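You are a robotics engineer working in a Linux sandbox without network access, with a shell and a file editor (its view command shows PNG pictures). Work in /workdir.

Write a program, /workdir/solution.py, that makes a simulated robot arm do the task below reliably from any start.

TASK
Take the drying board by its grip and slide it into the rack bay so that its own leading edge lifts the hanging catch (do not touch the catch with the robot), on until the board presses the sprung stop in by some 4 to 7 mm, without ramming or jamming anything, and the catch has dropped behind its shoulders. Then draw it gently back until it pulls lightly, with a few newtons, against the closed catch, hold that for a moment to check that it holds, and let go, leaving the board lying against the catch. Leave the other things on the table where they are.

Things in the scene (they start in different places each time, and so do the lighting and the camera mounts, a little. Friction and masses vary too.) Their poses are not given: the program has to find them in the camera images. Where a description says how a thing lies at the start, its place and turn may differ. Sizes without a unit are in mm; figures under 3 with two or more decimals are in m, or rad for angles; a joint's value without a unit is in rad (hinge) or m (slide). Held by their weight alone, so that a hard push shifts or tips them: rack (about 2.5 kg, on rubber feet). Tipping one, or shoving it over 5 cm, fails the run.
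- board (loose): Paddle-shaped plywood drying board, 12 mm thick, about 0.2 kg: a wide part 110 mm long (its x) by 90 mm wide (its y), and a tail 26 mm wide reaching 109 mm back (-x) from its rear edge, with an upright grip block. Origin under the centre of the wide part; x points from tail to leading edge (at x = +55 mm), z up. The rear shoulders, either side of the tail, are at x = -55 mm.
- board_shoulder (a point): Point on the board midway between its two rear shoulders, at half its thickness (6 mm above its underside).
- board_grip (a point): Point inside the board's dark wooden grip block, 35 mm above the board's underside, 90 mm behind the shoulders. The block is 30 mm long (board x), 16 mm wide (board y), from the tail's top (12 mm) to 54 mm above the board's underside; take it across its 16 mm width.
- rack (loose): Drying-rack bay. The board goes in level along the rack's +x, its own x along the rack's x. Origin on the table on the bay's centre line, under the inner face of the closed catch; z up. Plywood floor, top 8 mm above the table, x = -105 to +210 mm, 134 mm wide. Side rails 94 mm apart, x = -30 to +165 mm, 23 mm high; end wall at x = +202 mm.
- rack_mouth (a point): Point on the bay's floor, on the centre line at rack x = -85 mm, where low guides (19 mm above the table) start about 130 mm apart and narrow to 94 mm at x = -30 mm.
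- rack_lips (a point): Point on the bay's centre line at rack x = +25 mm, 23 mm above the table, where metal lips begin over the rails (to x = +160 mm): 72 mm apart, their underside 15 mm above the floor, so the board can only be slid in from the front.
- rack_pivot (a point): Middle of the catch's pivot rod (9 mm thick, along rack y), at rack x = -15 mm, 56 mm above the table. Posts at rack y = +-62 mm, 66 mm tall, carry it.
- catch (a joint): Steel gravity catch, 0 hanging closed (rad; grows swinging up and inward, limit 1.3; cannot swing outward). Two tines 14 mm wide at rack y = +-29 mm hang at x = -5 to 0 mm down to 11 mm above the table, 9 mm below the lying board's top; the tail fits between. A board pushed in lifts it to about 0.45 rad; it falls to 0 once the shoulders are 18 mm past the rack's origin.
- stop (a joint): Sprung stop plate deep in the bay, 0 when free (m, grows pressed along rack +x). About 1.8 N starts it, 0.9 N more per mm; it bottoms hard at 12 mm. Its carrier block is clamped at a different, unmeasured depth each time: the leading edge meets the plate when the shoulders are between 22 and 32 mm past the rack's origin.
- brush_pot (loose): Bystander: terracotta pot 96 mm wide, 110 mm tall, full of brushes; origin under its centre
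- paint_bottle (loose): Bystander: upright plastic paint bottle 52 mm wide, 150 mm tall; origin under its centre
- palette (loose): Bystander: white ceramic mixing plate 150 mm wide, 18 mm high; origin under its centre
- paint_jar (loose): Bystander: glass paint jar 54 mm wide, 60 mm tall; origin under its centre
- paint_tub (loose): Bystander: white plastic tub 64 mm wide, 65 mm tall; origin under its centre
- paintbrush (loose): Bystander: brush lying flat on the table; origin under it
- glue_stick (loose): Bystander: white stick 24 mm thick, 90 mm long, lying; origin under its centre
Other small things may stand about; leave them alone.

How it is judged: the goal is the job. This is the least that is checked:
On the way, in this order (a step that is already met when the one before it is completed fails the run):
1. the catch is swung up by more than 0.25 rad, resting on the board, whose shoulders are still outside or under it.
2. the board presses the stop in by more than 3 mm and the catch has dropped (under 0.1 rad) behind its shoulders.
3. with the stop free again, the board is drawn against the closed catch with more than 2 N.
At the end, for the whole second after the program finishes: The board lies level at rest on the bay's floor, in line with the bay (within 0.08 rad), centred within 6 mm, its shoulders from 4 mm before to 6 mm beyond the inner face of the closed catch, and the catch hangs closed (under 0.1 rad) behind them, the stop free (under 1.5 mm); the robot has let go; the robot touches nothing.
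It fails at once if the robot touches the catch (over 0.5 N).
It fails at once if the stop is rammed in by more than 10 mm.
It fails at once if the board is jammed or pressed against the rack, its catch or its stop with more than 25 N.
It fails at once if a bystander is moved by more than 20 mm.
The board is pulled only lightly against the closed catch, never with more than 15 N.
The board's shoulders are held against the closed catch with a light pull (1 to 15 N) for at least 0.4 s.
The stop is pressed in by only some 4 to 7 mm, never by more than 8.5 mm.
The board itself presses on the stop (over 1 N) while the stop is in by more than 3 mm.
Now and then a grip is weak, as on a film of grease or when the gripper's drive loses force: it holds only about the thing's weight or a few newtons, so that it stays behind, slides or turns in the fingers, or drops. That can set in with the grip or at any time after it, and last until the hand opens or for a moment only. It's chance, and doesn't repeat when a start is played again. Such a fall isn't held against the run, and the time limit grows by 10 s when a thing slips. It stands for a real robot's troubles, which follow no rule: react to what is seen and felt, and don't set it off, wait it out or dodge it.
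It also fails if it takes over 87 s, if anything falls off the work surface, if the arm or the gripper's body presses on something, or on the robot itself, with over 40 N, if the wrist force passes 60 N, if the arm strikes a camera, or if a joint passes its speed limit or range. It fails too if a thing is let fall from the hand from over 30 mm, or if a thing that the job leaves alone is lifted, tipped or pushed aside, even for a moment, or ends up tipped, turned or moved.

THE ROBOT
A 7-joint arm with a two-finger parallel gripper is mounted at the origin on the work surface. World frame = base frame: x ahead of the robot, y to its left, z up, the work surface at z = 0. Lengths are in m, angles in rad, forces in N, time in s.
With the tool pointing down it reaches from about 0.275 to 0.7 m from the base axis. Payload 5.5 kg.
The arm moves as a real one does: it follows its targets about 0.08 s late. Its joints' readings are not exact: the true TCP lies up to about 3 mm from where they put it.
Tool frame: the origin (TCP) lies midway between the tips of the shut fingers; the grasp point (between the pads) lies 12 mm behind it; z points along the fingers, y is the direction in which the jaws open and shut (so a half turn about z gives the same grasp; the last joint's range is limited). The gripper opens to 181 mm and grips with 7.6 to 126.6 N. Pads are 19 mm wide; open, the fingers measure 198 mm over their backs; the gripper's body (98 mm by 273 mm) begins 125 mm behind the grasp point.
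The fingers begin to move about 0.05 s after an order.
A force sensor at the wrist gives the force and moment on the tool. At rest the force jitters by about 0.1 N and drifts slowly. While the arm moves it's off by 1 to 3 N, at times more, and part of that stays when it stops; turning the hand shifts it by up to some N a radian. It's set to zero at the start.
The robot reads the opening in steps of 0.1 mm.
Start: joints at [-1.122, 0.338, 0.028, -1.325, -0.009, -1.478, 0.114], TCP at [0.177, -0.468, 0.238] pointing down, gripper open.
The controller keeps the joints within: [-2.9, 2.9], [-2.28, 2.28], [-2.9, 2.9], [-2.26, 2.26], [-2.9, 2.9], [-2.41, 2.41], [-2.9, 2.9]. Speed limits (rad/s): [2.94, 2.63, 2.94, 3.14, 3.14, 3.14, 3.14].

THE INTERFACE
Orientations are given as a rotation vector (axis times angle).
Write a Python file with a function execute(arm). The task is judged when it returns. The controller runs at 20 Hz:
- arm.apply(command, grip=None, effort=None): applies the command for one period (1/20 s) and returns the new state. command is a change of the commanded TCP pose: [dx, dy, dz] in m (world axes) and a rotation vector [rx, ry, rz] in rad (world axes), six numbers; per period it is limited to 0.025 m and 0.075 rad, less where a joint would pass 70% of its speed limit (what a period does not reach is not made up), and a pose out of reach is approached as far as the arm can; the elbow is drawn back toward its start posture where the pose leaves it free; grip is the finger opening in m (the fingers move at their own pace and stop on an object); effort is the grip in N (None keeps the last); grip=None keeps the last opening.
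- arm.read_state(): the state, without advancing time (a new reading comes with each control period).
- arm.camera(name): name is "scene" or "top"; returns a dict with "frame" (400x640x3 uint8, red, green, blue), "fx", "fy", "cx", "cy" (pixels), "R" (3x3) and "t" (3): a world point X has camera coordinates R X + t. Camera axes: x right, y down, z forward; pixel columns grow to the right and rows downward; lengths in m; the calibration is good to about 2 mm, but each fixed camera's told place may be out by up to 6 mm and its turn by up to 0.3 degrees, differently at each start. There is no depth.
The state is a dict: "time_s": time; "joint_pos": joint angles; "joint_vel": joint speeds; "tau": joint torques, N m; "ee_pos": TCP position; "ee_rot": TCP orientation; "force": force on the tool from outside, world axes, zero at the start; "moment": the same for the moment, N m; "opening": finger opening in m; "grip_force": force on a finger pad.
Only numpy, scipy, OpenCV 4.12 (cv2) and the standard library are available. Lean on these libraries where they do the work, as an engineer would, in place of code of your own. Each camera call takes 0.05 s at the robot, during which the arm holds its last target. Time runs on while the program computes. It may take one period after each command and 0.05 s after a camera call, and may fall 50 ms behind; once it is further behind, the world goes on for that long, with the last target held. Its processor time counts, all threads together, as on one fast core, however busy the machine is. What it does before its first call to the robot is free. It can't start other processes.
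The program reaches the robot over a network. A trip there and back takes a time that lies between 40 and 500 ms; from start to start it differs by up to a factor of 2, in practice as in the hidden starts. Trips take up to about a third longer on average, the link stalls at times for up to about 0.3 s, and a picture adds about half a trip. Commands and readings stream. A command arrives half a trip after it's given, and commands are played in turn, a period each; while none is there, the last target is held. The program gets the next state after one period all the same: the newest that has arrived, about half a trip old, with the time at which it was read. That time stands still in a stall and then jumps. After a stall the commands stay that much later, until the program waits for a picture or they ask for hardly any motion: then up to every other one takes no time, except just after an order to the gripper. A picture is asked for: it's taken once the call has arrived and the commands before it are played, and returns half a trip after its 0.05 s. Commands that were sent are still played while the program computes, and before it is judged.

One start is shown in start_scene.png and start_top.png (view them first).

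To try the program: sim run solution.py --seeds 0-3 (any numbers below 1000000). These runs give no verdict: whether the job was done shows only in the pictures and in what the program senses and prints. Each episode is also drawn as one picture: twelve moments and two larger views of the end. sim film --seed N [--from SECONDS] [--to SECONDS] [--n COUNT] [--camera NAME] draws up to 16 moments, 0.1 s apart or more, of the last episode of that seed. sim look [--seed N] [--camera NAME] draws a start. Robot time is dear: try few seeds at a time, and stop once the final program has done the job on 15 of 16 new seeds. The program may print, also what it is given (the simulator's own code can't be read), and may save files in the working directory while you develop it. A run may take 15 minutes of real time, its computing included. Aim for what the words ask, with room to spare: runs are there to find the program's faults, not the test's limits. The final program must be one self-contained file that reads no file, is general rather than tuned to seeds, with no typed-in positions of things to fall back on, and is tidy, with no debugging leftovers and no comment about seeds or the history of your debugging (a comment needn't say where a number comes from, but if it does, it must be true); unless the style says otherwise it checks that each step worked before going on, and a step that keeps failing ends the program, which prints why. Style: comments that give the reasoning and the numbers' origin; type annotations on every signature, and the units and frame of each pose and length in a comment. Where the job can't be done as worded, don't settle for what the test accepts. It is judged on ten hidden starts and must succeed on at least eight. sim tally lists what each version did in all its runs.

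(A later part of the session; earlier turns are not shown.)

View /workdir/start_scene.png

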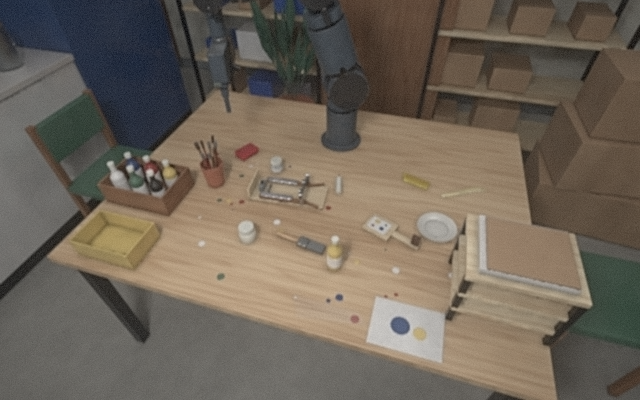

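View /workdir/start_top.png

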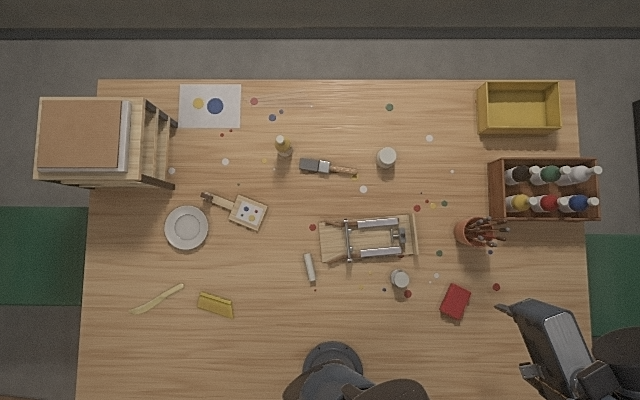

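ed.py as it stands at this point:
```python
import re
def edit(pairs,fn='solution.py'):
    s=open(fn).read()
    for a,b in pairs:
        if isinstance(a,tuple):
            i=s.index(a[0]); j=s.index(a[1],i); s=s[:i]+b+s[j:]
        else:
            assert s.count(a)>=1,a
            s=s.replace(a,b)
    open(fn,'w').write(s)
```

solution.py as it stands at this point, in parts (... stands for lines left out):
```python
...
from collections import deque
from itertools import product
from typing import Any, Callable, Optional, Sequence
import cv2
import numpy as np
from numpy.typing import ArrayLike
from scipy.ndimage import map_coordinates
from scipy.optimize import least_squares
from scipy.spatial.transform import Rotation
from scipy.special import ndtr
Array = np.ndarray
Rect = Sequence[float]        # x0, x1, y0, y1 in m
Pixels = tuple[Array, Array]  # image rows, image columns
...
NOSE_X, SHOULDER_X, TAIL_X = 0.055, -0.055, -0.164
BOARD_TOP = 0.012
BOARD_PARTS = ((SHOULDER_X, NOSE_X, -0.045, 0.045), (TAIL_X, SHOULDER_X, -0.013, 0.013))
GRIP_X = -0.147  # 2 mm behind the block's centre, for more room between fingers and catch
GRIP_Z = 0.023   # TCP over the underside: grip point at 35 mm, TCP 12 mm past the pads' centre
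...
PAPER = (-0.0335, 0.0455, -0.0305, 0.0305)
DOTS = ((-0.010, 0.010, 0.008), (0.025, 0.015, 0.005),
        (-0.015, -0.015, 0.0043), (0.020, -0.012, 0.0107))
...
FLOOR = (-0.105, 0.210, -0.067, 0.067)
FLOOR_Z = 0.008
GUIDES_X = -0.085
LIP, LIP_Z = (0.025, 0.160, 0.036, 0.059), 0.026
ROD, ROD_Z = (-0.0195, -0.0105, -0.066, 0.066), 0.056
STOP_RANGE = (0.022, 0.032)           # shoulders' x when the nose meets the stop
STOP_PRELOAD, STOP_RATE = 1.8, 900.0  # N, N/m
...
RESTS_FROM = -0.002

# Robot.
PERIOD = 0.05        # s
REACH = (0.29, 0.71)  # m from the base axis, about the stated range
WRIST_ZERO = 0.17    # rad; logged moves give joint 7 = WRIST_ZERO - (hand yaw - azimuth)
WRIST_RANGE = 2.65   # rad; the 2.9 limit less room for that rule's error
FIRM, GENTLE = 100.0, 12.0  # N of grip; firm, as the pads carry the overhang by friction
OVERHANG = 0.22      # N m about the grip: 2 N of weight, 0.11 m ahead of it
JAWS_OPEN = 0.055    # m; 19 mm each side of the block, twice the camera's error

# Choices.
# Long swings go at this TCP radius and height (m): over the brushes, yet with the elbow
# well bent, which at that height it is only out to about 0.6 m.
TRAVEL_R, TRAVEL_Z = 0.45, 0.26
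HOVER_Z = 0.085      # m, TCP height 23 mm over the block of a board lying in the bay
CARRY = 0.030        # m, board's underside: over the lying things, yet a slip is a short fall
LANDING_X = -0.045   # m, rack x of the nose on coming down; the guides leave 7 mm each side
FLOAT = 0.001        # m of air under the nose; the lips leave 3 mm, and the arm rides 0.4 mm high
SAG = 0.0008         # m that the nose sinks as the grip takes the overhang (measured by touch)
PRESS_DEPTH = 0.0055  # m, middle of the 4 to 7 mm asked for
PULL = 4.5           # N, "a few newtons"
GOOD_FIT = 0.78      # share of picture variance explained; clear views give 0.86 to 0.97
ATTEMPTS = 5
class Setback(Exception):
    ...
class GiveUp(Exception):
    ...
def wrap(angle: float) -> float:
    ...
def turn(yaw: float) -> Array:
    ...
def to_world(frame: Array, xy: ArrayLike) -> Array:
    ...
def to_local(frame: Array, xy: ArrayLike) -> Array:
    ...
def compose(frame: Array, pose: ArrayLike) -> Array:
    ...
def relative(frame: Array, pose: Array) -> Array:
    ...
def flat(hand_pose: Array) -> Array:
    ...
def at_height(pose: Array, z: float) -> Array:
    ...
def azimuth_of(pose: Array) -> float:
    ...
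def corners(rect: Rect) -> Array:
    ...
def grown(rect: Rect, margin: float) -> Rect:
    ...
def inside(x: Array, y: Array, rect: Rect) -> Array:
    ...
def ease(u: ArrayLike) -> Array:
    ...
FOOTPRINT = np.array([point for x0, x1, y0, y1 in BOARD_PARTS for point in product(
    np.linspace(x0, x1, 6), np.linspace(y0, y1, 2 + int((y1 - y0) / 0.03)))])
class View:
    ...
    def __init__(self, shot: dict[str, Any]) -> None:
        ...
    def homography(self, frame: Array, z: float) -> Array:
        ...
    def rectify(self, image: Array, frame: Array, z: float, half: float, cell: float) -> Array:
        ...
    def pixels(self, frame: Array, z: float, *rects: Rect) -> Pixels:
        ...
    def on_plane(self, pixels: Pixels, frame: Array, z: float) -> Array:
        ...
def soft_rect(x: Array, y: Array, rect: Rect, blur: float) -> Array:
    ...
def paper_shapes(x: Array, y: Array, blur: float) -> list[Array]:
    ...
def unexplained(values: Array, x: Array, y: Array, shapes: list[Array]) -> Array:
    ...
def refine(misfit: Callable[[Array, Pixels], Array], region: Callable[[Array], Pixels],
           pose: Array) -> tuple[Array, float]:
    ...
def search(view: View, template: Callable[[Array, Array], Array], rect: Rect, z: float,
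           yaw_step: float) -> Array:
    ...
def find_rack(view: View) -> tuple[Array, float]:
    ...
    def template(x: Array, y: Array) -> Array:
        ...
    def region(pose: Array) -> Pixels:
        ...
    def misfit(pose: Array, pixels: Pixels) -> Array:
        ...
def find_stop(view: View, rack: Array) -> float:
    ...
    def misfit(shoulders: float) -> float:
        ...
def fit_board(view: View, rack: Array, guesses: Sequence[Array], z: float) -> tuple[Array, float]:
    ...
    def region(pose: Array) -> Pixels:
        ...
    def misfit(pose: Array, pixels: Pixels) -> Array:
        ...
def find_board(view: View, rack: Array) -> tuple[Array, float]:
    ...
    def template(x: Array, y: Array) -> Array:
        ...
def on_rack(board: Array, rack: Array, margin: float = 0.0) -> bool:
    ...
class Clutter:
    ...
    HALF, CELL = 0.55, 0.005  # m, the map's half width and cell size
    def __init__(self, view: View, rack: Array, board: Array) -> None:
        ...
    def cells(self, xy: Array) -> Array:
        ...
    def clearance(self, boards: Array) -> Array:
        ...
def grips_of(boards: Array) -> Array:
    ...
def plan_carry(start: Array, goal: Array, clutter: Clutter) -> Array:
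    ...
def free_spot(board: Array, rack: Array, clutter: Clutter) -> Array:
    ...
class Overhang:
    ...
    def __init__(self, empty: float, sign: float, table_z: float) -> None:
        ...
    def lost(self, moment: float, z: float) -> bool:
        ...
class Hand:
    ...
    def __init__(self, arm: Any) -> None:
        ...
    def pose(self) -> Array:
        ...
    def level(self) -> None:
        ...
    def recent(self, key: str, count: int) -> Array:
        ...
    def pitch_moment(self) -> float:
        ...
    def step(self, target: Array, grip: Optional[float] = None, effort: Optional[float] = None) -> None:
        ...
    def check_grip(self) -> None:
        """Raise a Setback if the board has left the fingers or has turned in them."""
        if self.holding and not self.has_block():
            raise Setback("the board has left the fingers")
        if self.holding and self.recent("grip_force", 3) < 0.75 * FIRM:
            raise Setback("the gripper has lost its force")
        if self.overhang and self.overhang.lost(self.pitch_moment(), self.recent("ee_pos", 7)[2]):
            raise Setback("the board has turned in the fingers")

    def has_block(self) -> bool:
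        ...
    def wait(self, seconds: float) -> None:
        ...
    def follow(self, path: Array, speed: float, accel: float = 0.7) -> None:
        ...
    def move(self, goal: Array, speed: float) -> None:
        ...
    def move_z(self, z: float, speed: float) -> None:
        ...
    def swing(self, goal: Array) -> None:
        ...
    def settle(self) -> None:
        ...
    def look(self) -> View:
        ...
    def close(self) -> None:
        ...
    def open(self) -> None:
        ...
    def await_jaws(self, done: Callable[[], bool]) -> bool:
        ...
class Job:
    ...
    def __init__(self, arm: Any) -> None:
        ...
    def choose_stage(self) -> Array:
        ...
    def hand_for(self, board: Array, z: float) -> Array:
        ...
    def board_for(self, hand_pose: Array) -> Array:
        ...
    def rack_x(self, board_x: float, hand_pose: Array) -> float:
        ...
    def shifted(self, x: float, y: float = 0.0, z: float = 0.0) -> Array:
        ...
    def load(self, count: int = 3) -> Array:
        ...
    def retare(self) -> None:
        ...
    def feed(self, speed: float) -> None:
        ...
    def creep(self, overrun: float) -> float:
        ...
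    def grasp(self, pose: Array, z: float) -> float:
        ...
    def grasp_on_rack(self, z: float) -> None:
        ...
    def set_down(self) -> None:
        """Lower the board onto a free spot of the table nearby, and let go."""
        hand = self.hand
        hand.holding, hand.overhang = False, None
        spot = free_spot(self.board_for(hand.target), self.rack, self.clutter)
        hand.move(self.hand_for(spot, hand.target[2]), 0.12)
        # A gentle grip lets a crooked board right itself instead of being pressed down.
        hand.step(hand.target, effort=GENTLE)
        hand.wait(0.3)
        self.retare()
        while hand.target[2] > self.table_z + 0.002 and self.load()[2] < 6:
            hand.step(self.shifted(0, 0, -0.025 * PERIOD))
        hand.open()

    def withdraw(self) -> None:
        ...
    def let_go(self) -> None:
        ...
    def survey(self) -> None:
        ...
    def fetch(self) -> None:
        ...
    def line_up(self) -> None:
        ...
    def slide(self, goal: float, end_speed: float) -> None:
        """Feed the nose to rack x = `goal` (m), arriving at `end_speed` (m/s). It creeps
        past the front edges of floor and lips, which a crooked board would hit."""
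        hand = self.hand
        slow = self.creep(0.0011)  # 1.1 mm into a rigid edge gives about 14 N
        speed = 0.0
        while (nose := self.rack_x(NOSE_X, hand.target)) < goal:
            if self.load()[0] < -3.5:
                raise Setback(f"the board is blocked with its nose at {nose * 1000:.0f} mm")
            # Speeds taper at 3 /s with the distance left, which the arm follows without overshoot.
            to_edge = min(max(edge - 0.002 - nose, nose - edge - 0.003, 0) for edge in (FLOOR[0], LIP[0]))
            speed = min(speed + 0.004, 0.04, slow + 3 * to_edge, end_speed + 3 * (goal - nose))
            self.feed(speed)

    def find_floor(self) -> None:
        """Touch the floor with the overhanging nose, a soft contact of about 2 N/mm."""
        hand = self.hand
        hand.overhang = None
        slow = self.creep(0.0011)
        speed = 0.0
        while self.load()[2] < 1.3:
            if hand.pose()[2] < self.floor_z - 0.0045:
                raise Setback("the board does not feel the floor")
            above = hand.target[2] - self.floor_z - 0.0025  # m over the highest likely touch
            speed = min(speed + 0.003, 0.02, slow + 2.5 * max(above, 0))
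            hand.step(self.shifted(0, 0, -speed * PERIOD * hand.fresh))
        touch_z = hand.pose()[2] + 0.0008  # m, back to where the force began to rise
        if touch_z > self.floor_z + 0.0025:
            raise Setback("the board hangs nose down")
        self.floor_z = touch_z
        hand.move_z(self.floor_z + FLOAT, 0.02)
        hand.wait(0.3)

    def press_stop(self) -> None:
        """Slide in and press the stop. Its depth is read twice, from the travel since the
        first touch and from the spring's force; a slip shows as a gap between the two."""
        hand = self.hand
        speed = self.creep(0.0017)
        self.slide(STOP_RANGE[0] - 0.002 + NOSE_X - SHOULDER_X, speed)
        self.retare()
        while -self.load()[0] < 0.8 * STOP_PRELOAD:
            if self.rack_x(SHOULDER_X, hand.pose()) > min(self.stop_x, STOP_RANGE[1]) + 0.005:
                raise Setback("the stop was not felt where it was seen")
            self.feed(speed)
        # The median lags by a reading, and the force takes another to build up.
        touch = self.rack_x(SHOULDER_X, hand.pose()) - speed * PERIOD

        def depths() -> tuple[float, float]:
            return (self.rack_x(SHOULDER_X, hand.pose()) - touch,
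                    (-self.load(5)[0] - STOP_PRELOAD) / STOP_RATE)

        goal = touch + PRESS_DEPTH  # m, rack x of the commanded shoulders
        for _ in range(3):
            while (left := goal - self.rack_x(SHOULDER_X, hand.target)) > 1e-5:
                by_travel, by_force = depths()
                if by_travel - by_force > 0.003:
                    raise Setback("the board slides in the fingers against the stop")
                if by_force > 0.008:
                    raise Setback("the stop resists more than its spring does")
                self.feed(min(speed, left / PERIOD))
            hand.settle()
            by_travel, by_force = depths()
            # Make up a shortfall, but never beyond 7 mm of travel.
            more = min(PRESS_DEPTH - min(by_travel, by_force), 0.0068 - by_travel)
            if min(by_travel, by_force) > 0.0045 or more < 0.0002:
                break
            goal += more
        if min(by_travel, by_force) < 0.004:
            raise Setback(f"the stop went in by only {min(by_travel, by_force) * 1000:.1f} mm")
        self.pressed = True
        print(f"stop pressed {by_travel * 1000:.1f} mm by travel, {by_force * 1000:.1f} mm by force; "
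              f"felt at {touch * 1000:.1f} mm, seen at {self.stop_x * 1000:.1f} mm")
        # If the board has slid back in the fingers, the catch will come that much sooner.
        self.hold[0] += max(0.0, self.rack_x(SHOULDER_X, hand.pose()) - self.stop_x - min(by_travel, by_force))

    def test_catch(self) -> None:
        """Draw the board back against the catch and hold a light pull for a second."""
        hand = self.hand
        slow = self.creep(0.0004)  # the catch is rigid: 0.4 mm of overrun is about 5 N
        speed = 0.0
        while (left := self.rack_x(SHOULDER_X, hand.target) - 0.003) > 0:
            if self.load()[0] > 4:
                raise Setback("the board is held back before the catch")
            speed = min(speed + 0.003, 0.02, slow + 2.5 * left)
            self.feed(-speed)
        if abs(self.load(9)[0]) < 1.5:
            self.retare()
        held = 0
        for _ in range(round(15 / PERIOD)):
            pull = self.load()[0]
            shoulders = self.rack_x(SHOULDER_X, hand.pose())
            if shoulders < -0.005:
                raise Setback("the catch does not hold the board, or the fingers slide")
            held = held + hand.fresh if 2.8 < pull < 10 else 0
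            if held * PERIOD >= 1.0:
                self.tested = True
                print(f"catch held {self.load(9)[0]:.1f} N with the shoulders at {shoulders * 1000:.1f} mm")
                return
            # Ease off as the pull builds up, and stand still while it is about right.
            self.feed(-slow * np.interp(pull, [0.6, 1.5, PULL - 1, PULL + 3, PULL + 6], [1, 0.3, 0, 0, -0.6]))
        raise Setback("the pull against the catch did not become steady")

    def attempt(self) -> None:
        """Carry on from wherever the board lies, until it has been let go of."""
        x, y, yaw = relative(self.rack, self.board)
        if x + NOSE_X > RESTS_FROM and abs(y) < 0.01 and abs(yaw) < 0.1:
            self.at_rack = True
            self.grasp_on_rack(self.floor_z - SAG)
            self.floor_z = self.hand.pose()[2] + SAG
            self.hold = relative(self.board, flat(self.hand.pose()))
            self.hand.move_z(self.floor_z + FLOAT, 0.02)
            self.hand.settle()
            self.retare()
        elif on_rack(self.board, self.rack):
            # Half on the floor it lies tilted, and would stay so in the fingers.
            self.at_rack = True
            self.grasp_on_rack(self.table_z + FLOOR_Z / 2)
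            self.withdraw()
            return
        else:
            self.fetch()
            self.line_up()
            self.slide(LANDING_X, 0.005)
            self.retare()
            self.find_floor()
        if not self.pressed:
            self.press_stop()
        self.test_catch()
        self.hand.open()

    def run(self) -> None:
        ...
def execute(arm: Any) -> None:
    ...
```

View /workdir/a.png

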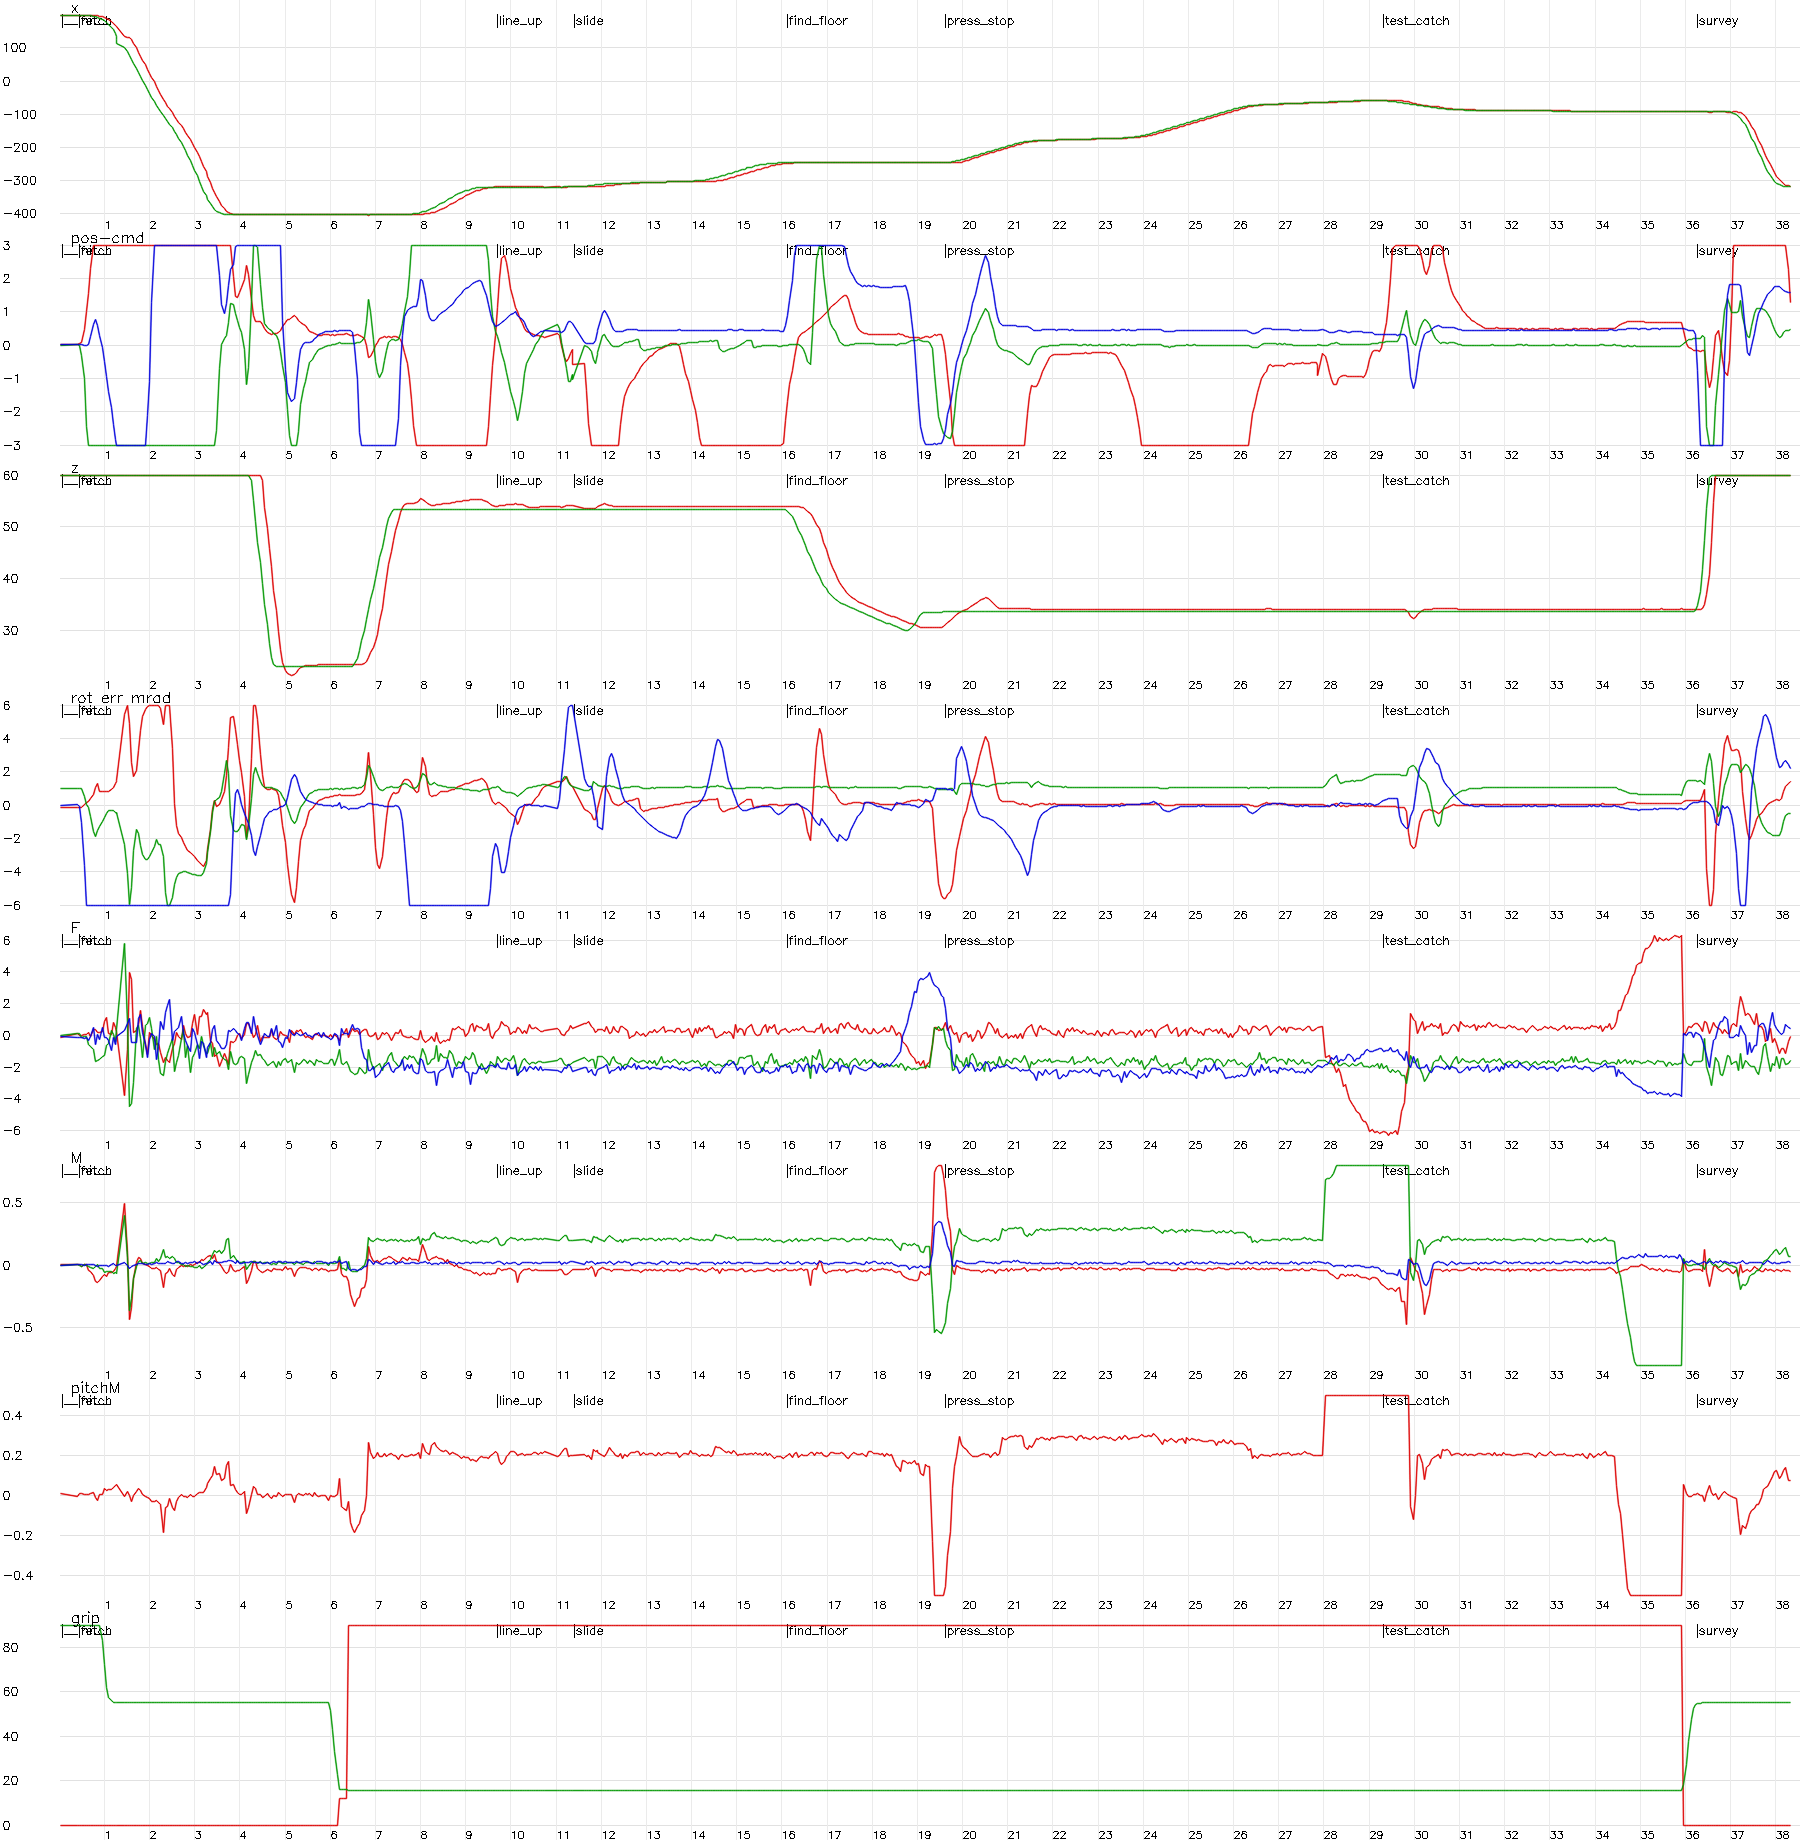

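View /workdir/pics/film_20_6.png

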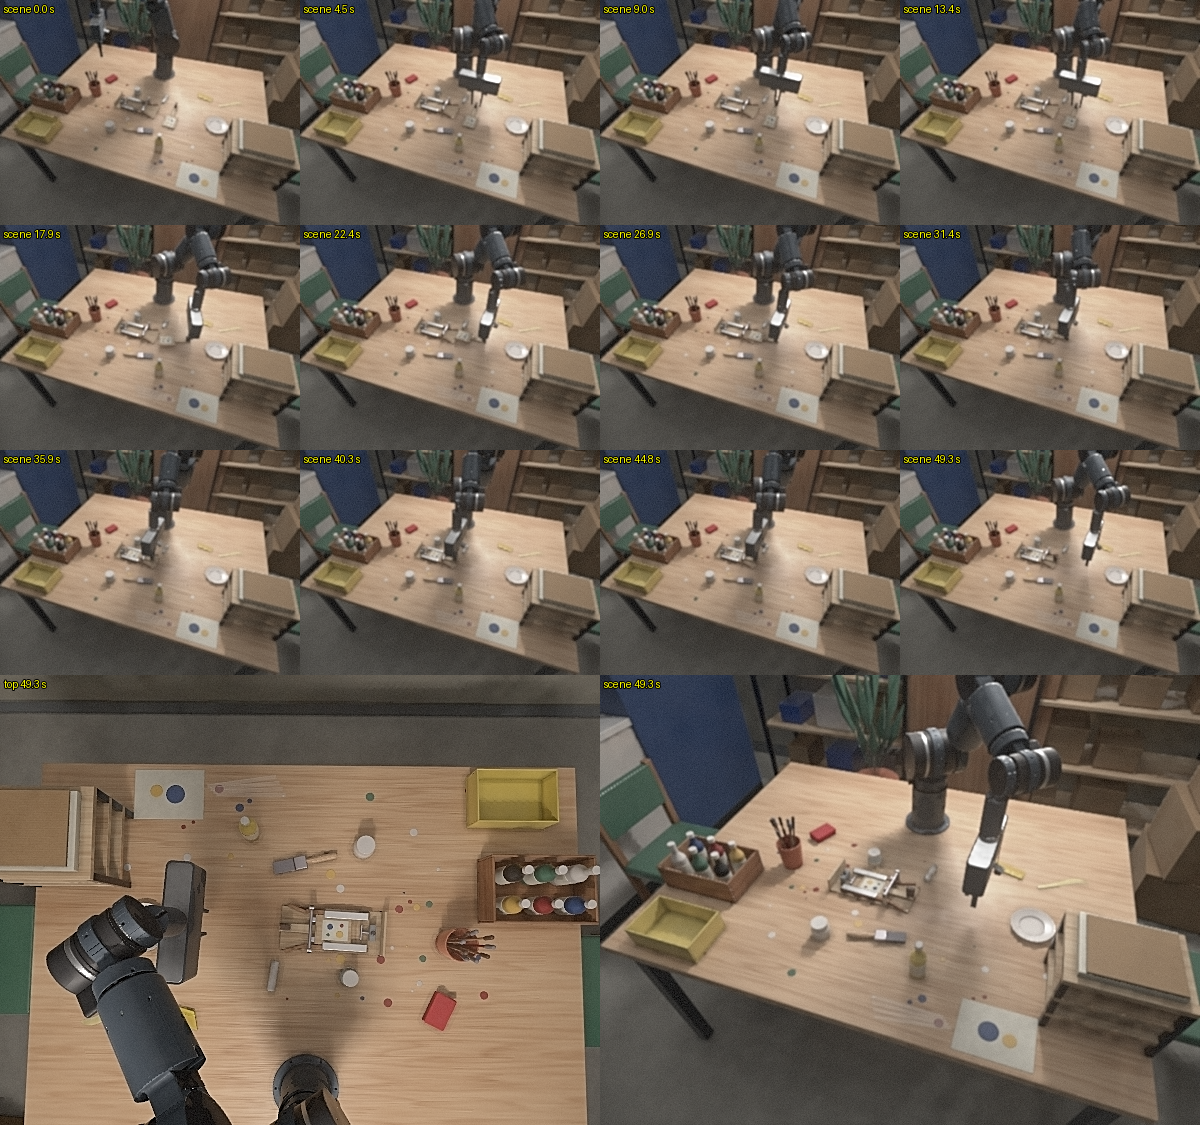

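```bash
cd /workdir; cat > e3.py <<'E'
from ed import edit
edit([
("FIRM, GENTLE = 100.0, 12.0","FIRM, GENTLE = 100.0, 9.0"),
('self.recent("grip_force", 3) < 0.75 * FIRM','self.state["grip_force"] < 0.75 * FIRM'),
('''        while hand.target[2] > self.table_z + 0.002 and self.load()[2] < 6:
            hand.step(self.shifted(0, 0, -0.025 * PERIOD))
''','''        # It is let go 3 mm up, as it may have slid down in the fingers.
        while (above := hand.target[2] - self.table_z - 0.003) > 0 and self.load(1)[2] < 4:
            hand.step(self.shifted(0, 0, -min(0.025, 0.005 + 2 * above) * PERIOD))
'''),
('''        slow = self.creep(0.0011)
        speed''','''        slow = self.creep(0.0009)
        speed'''),
("hand.target) - 0.003) > 0","hand.target) - 0.0035) > 0"),
])
E
python3 e3.py
cat > inj.py <<'E'
# development only: emulate a failing grip
def INJECT(s,name,grip,effort):
    j=s.job
    if j is None or not hasattr(j,'tested'): return grip,effort
    if s.inj is None:
        nose=j.rack_x(NOSE_X,j.hand.target)
        go={'apron':name=='press_stop' and nose>-.03,'rod':name=='press_stop' and nose>.04,
            'stop':name=='press_stop' and nose>.128 and j.load()[0]<-3,'pull':name=='test_catch' and nose<.112,
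            'drop':name=='fetch' and j.hand.overhang is not None and np.linalg.norm(j.board_for(j.hand.target)[:2]-j.board[:2])>.06,
            'droop':name=='slide' and nose>-.09}[CASE]
        if go: s.inj=0; print('inject',CASE,j.hand.state['time_s'])
    if s.inj is not None and s.inj>=0:
        s.inj+=1
        if grip==JAWS_OPEN: s.inj=-1; return grip,effort
        if CASE=='drop': return (.03 if s.inj<6 else 0.),effort
        if CASE=='droop':
            if s.inj==1: return grip,7.6
            if s.inj==2: return grip,100.
            return grip,effort
        return .0175,effort
    return grip,effort
_ap=_Log.apply
def _apply(s,c,grip=None,effort=None):
    target=_sys._getframe(1).f_locals.get('target',np.zeros(4)); self=_sys._getframe(1).f_locals['self']
    st=_ap(s,c,grip,effort)
    if s.inj is not None and s.inj>0 and (CASE in('stop','pull') or CASE=='droop' and s.inj<30): st=dict(st,grip_force=100.)
    return st
_Log.apply=_apply
E
i=8; for c in apron stop pull drop; do (cat solution.py wrap.py inj.py; echo "CASE='$c'") > dev_$c.py; sim run dev_$c.py --seeds $i; i=$((i+1)); done
```

```text
seed 8: ran (82.1 s, 0.6 s of it while the program computed)
  peaks (forces smoothed over 0.04 s; joint_speed as a share of its limit): {'wrist_N': 13.37, 'joint_speed': 0.4}
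  printed:
    setback at 8.1 s: the gripper has lost its force
    inject apron 28.8083
    setback at 29.0 s: the gripper has lost its force
    stop pressed 5.2 mm by travel, 4.9 mm by force; felt at 21.8 mm, seen at 24.5 mm
    catch held 4.6 N with the shoulders at -0.9 mm
    done: shoulders seen -0.4 mm from the catch, 0.6 mm off centre, turned -0.003 rad
    logs/r47820766.pkl trip 0.20 floor-table 9.0 hold [-1.4700e-01  1.6000e-03  3.1369e+00]
    __init__@0.0 fetch@0.4 let_go@8.1 survey@11.0 fetch@12.2 line_up@18.4 slide@19.7 find_floor@24.4 press_stop@28.3 let_go@29.0 survey@33.1 grasp_on_rack@34.6 withdraw@37.4 survey@41.6 fetch@43.2 line_up@52.5 slide@53.9 find_floor@58.5 press_stop@62.2 test_catch@71.0 survey@78.3
seed 8 drawn, picture: /workdir/pics/film_21_8.png
1 run
seed 9: ran (72.75 s, 0.82 s of it while the program computed)
  peaks (forces smoothed over 0.04 s; joint_speed as a share of its limit): {'wrist_N': 7.85, 'joint_speed': 0.36}
  printed:
    setback at 5.9 s: the gripper has lost its force
    setback at 17.7 s: the gripper has lost its force
    inject stop 52.6333
    setback at 52.9 s: the board slides in the fingers against the stop
    stop pressed 5.3 mm by travel, 5.7 mm by force; felt at 21.9 mm, seen at 22.5 mm
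    catch held 5.1 N with the shoulders at 0.5 mm
    done: shoulders seen 1.3 mm from the catch, 0.7 mm off centre, turned -0.023 rad
    logs/r63031507.pkl trip 0.20 floor-table 8.0 hold [-0.1462 -0.0057 -0.0264]
    __init__@0.0 fetch@0.4 let_go@6.0 survey@7.1 fetch@10.7 let_go@17.7 survey@18.9 fetch@22.5 line_up@34.5 slide@36.2 find_floor@40.8 press_stop@44.6 let_go@52.9 survey@53.8 grasp_on_rack@56.3 press_stop@60.8 test_catch@62.7 survey@69.0
seed 9 drawn, picture: /workdir/pics/film_22_9.png
1 run
seed 10: ran (53.94 s, 0.48 s of it while the program computed)
  peaks (forces smoothed over 0.04 s; joint_speed as a share of its limit): {'wrist_N': 7.09, 'joint_speed': 0.21}
  printed:
    stop pressed 5.8 mm by travel, 5.9 mm by force; felt at 26.2 mm, seen at 25.8 mm
    inject pull 33.95
    setback at 39.2 s: the catch does not hold the board, or the fingers slide
    catch held 5.3 N with the shoulders at -0.8 mm
    done: shoulders seen -0.3 mm from the catch, 0.9 mm off centre, turned 0.007 rad
    logs/r58401466.pkl trip 0.20 floor-table 7.9 hold [-1.4660e-01  7.0000e-04 -3.1406e+00]
    __init__@0.0 fetch@0.4 line_up@11.4 slide@12.6 find_floor@17.1 press_stop@20.9 test_catch@30.6 let_go@39.3 survey@39.6 grasp_on_rack@42.1 test_catch@46.1 survey@50.1
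seed 10 drawn, picture: /workdir/pics/film_23_10.png
1 run
seed 11: stopped at 11.10 s: the force at the wrist passed 60 N (11.1 s, 0.13 s of it while the program computed)
  peaks (forces smoothed over 0.04 s; joint_speed as a share of its limit): {'wrist_N': 61.31, 'joint_speed': 0.36}
  printed:
    inject drop 9.4333
    setback at 9.7 s: the gripper has lost its force
    logs/r61351061.pkl trip 0.20 floor-table 8.8 hold [-0.147   0.     -3.1416]
    __init__@0.0 fetch@0.3 let_go@9.8
seed 11 drawn, picture: /workdir/pics/film_24_11.png
1 run
```

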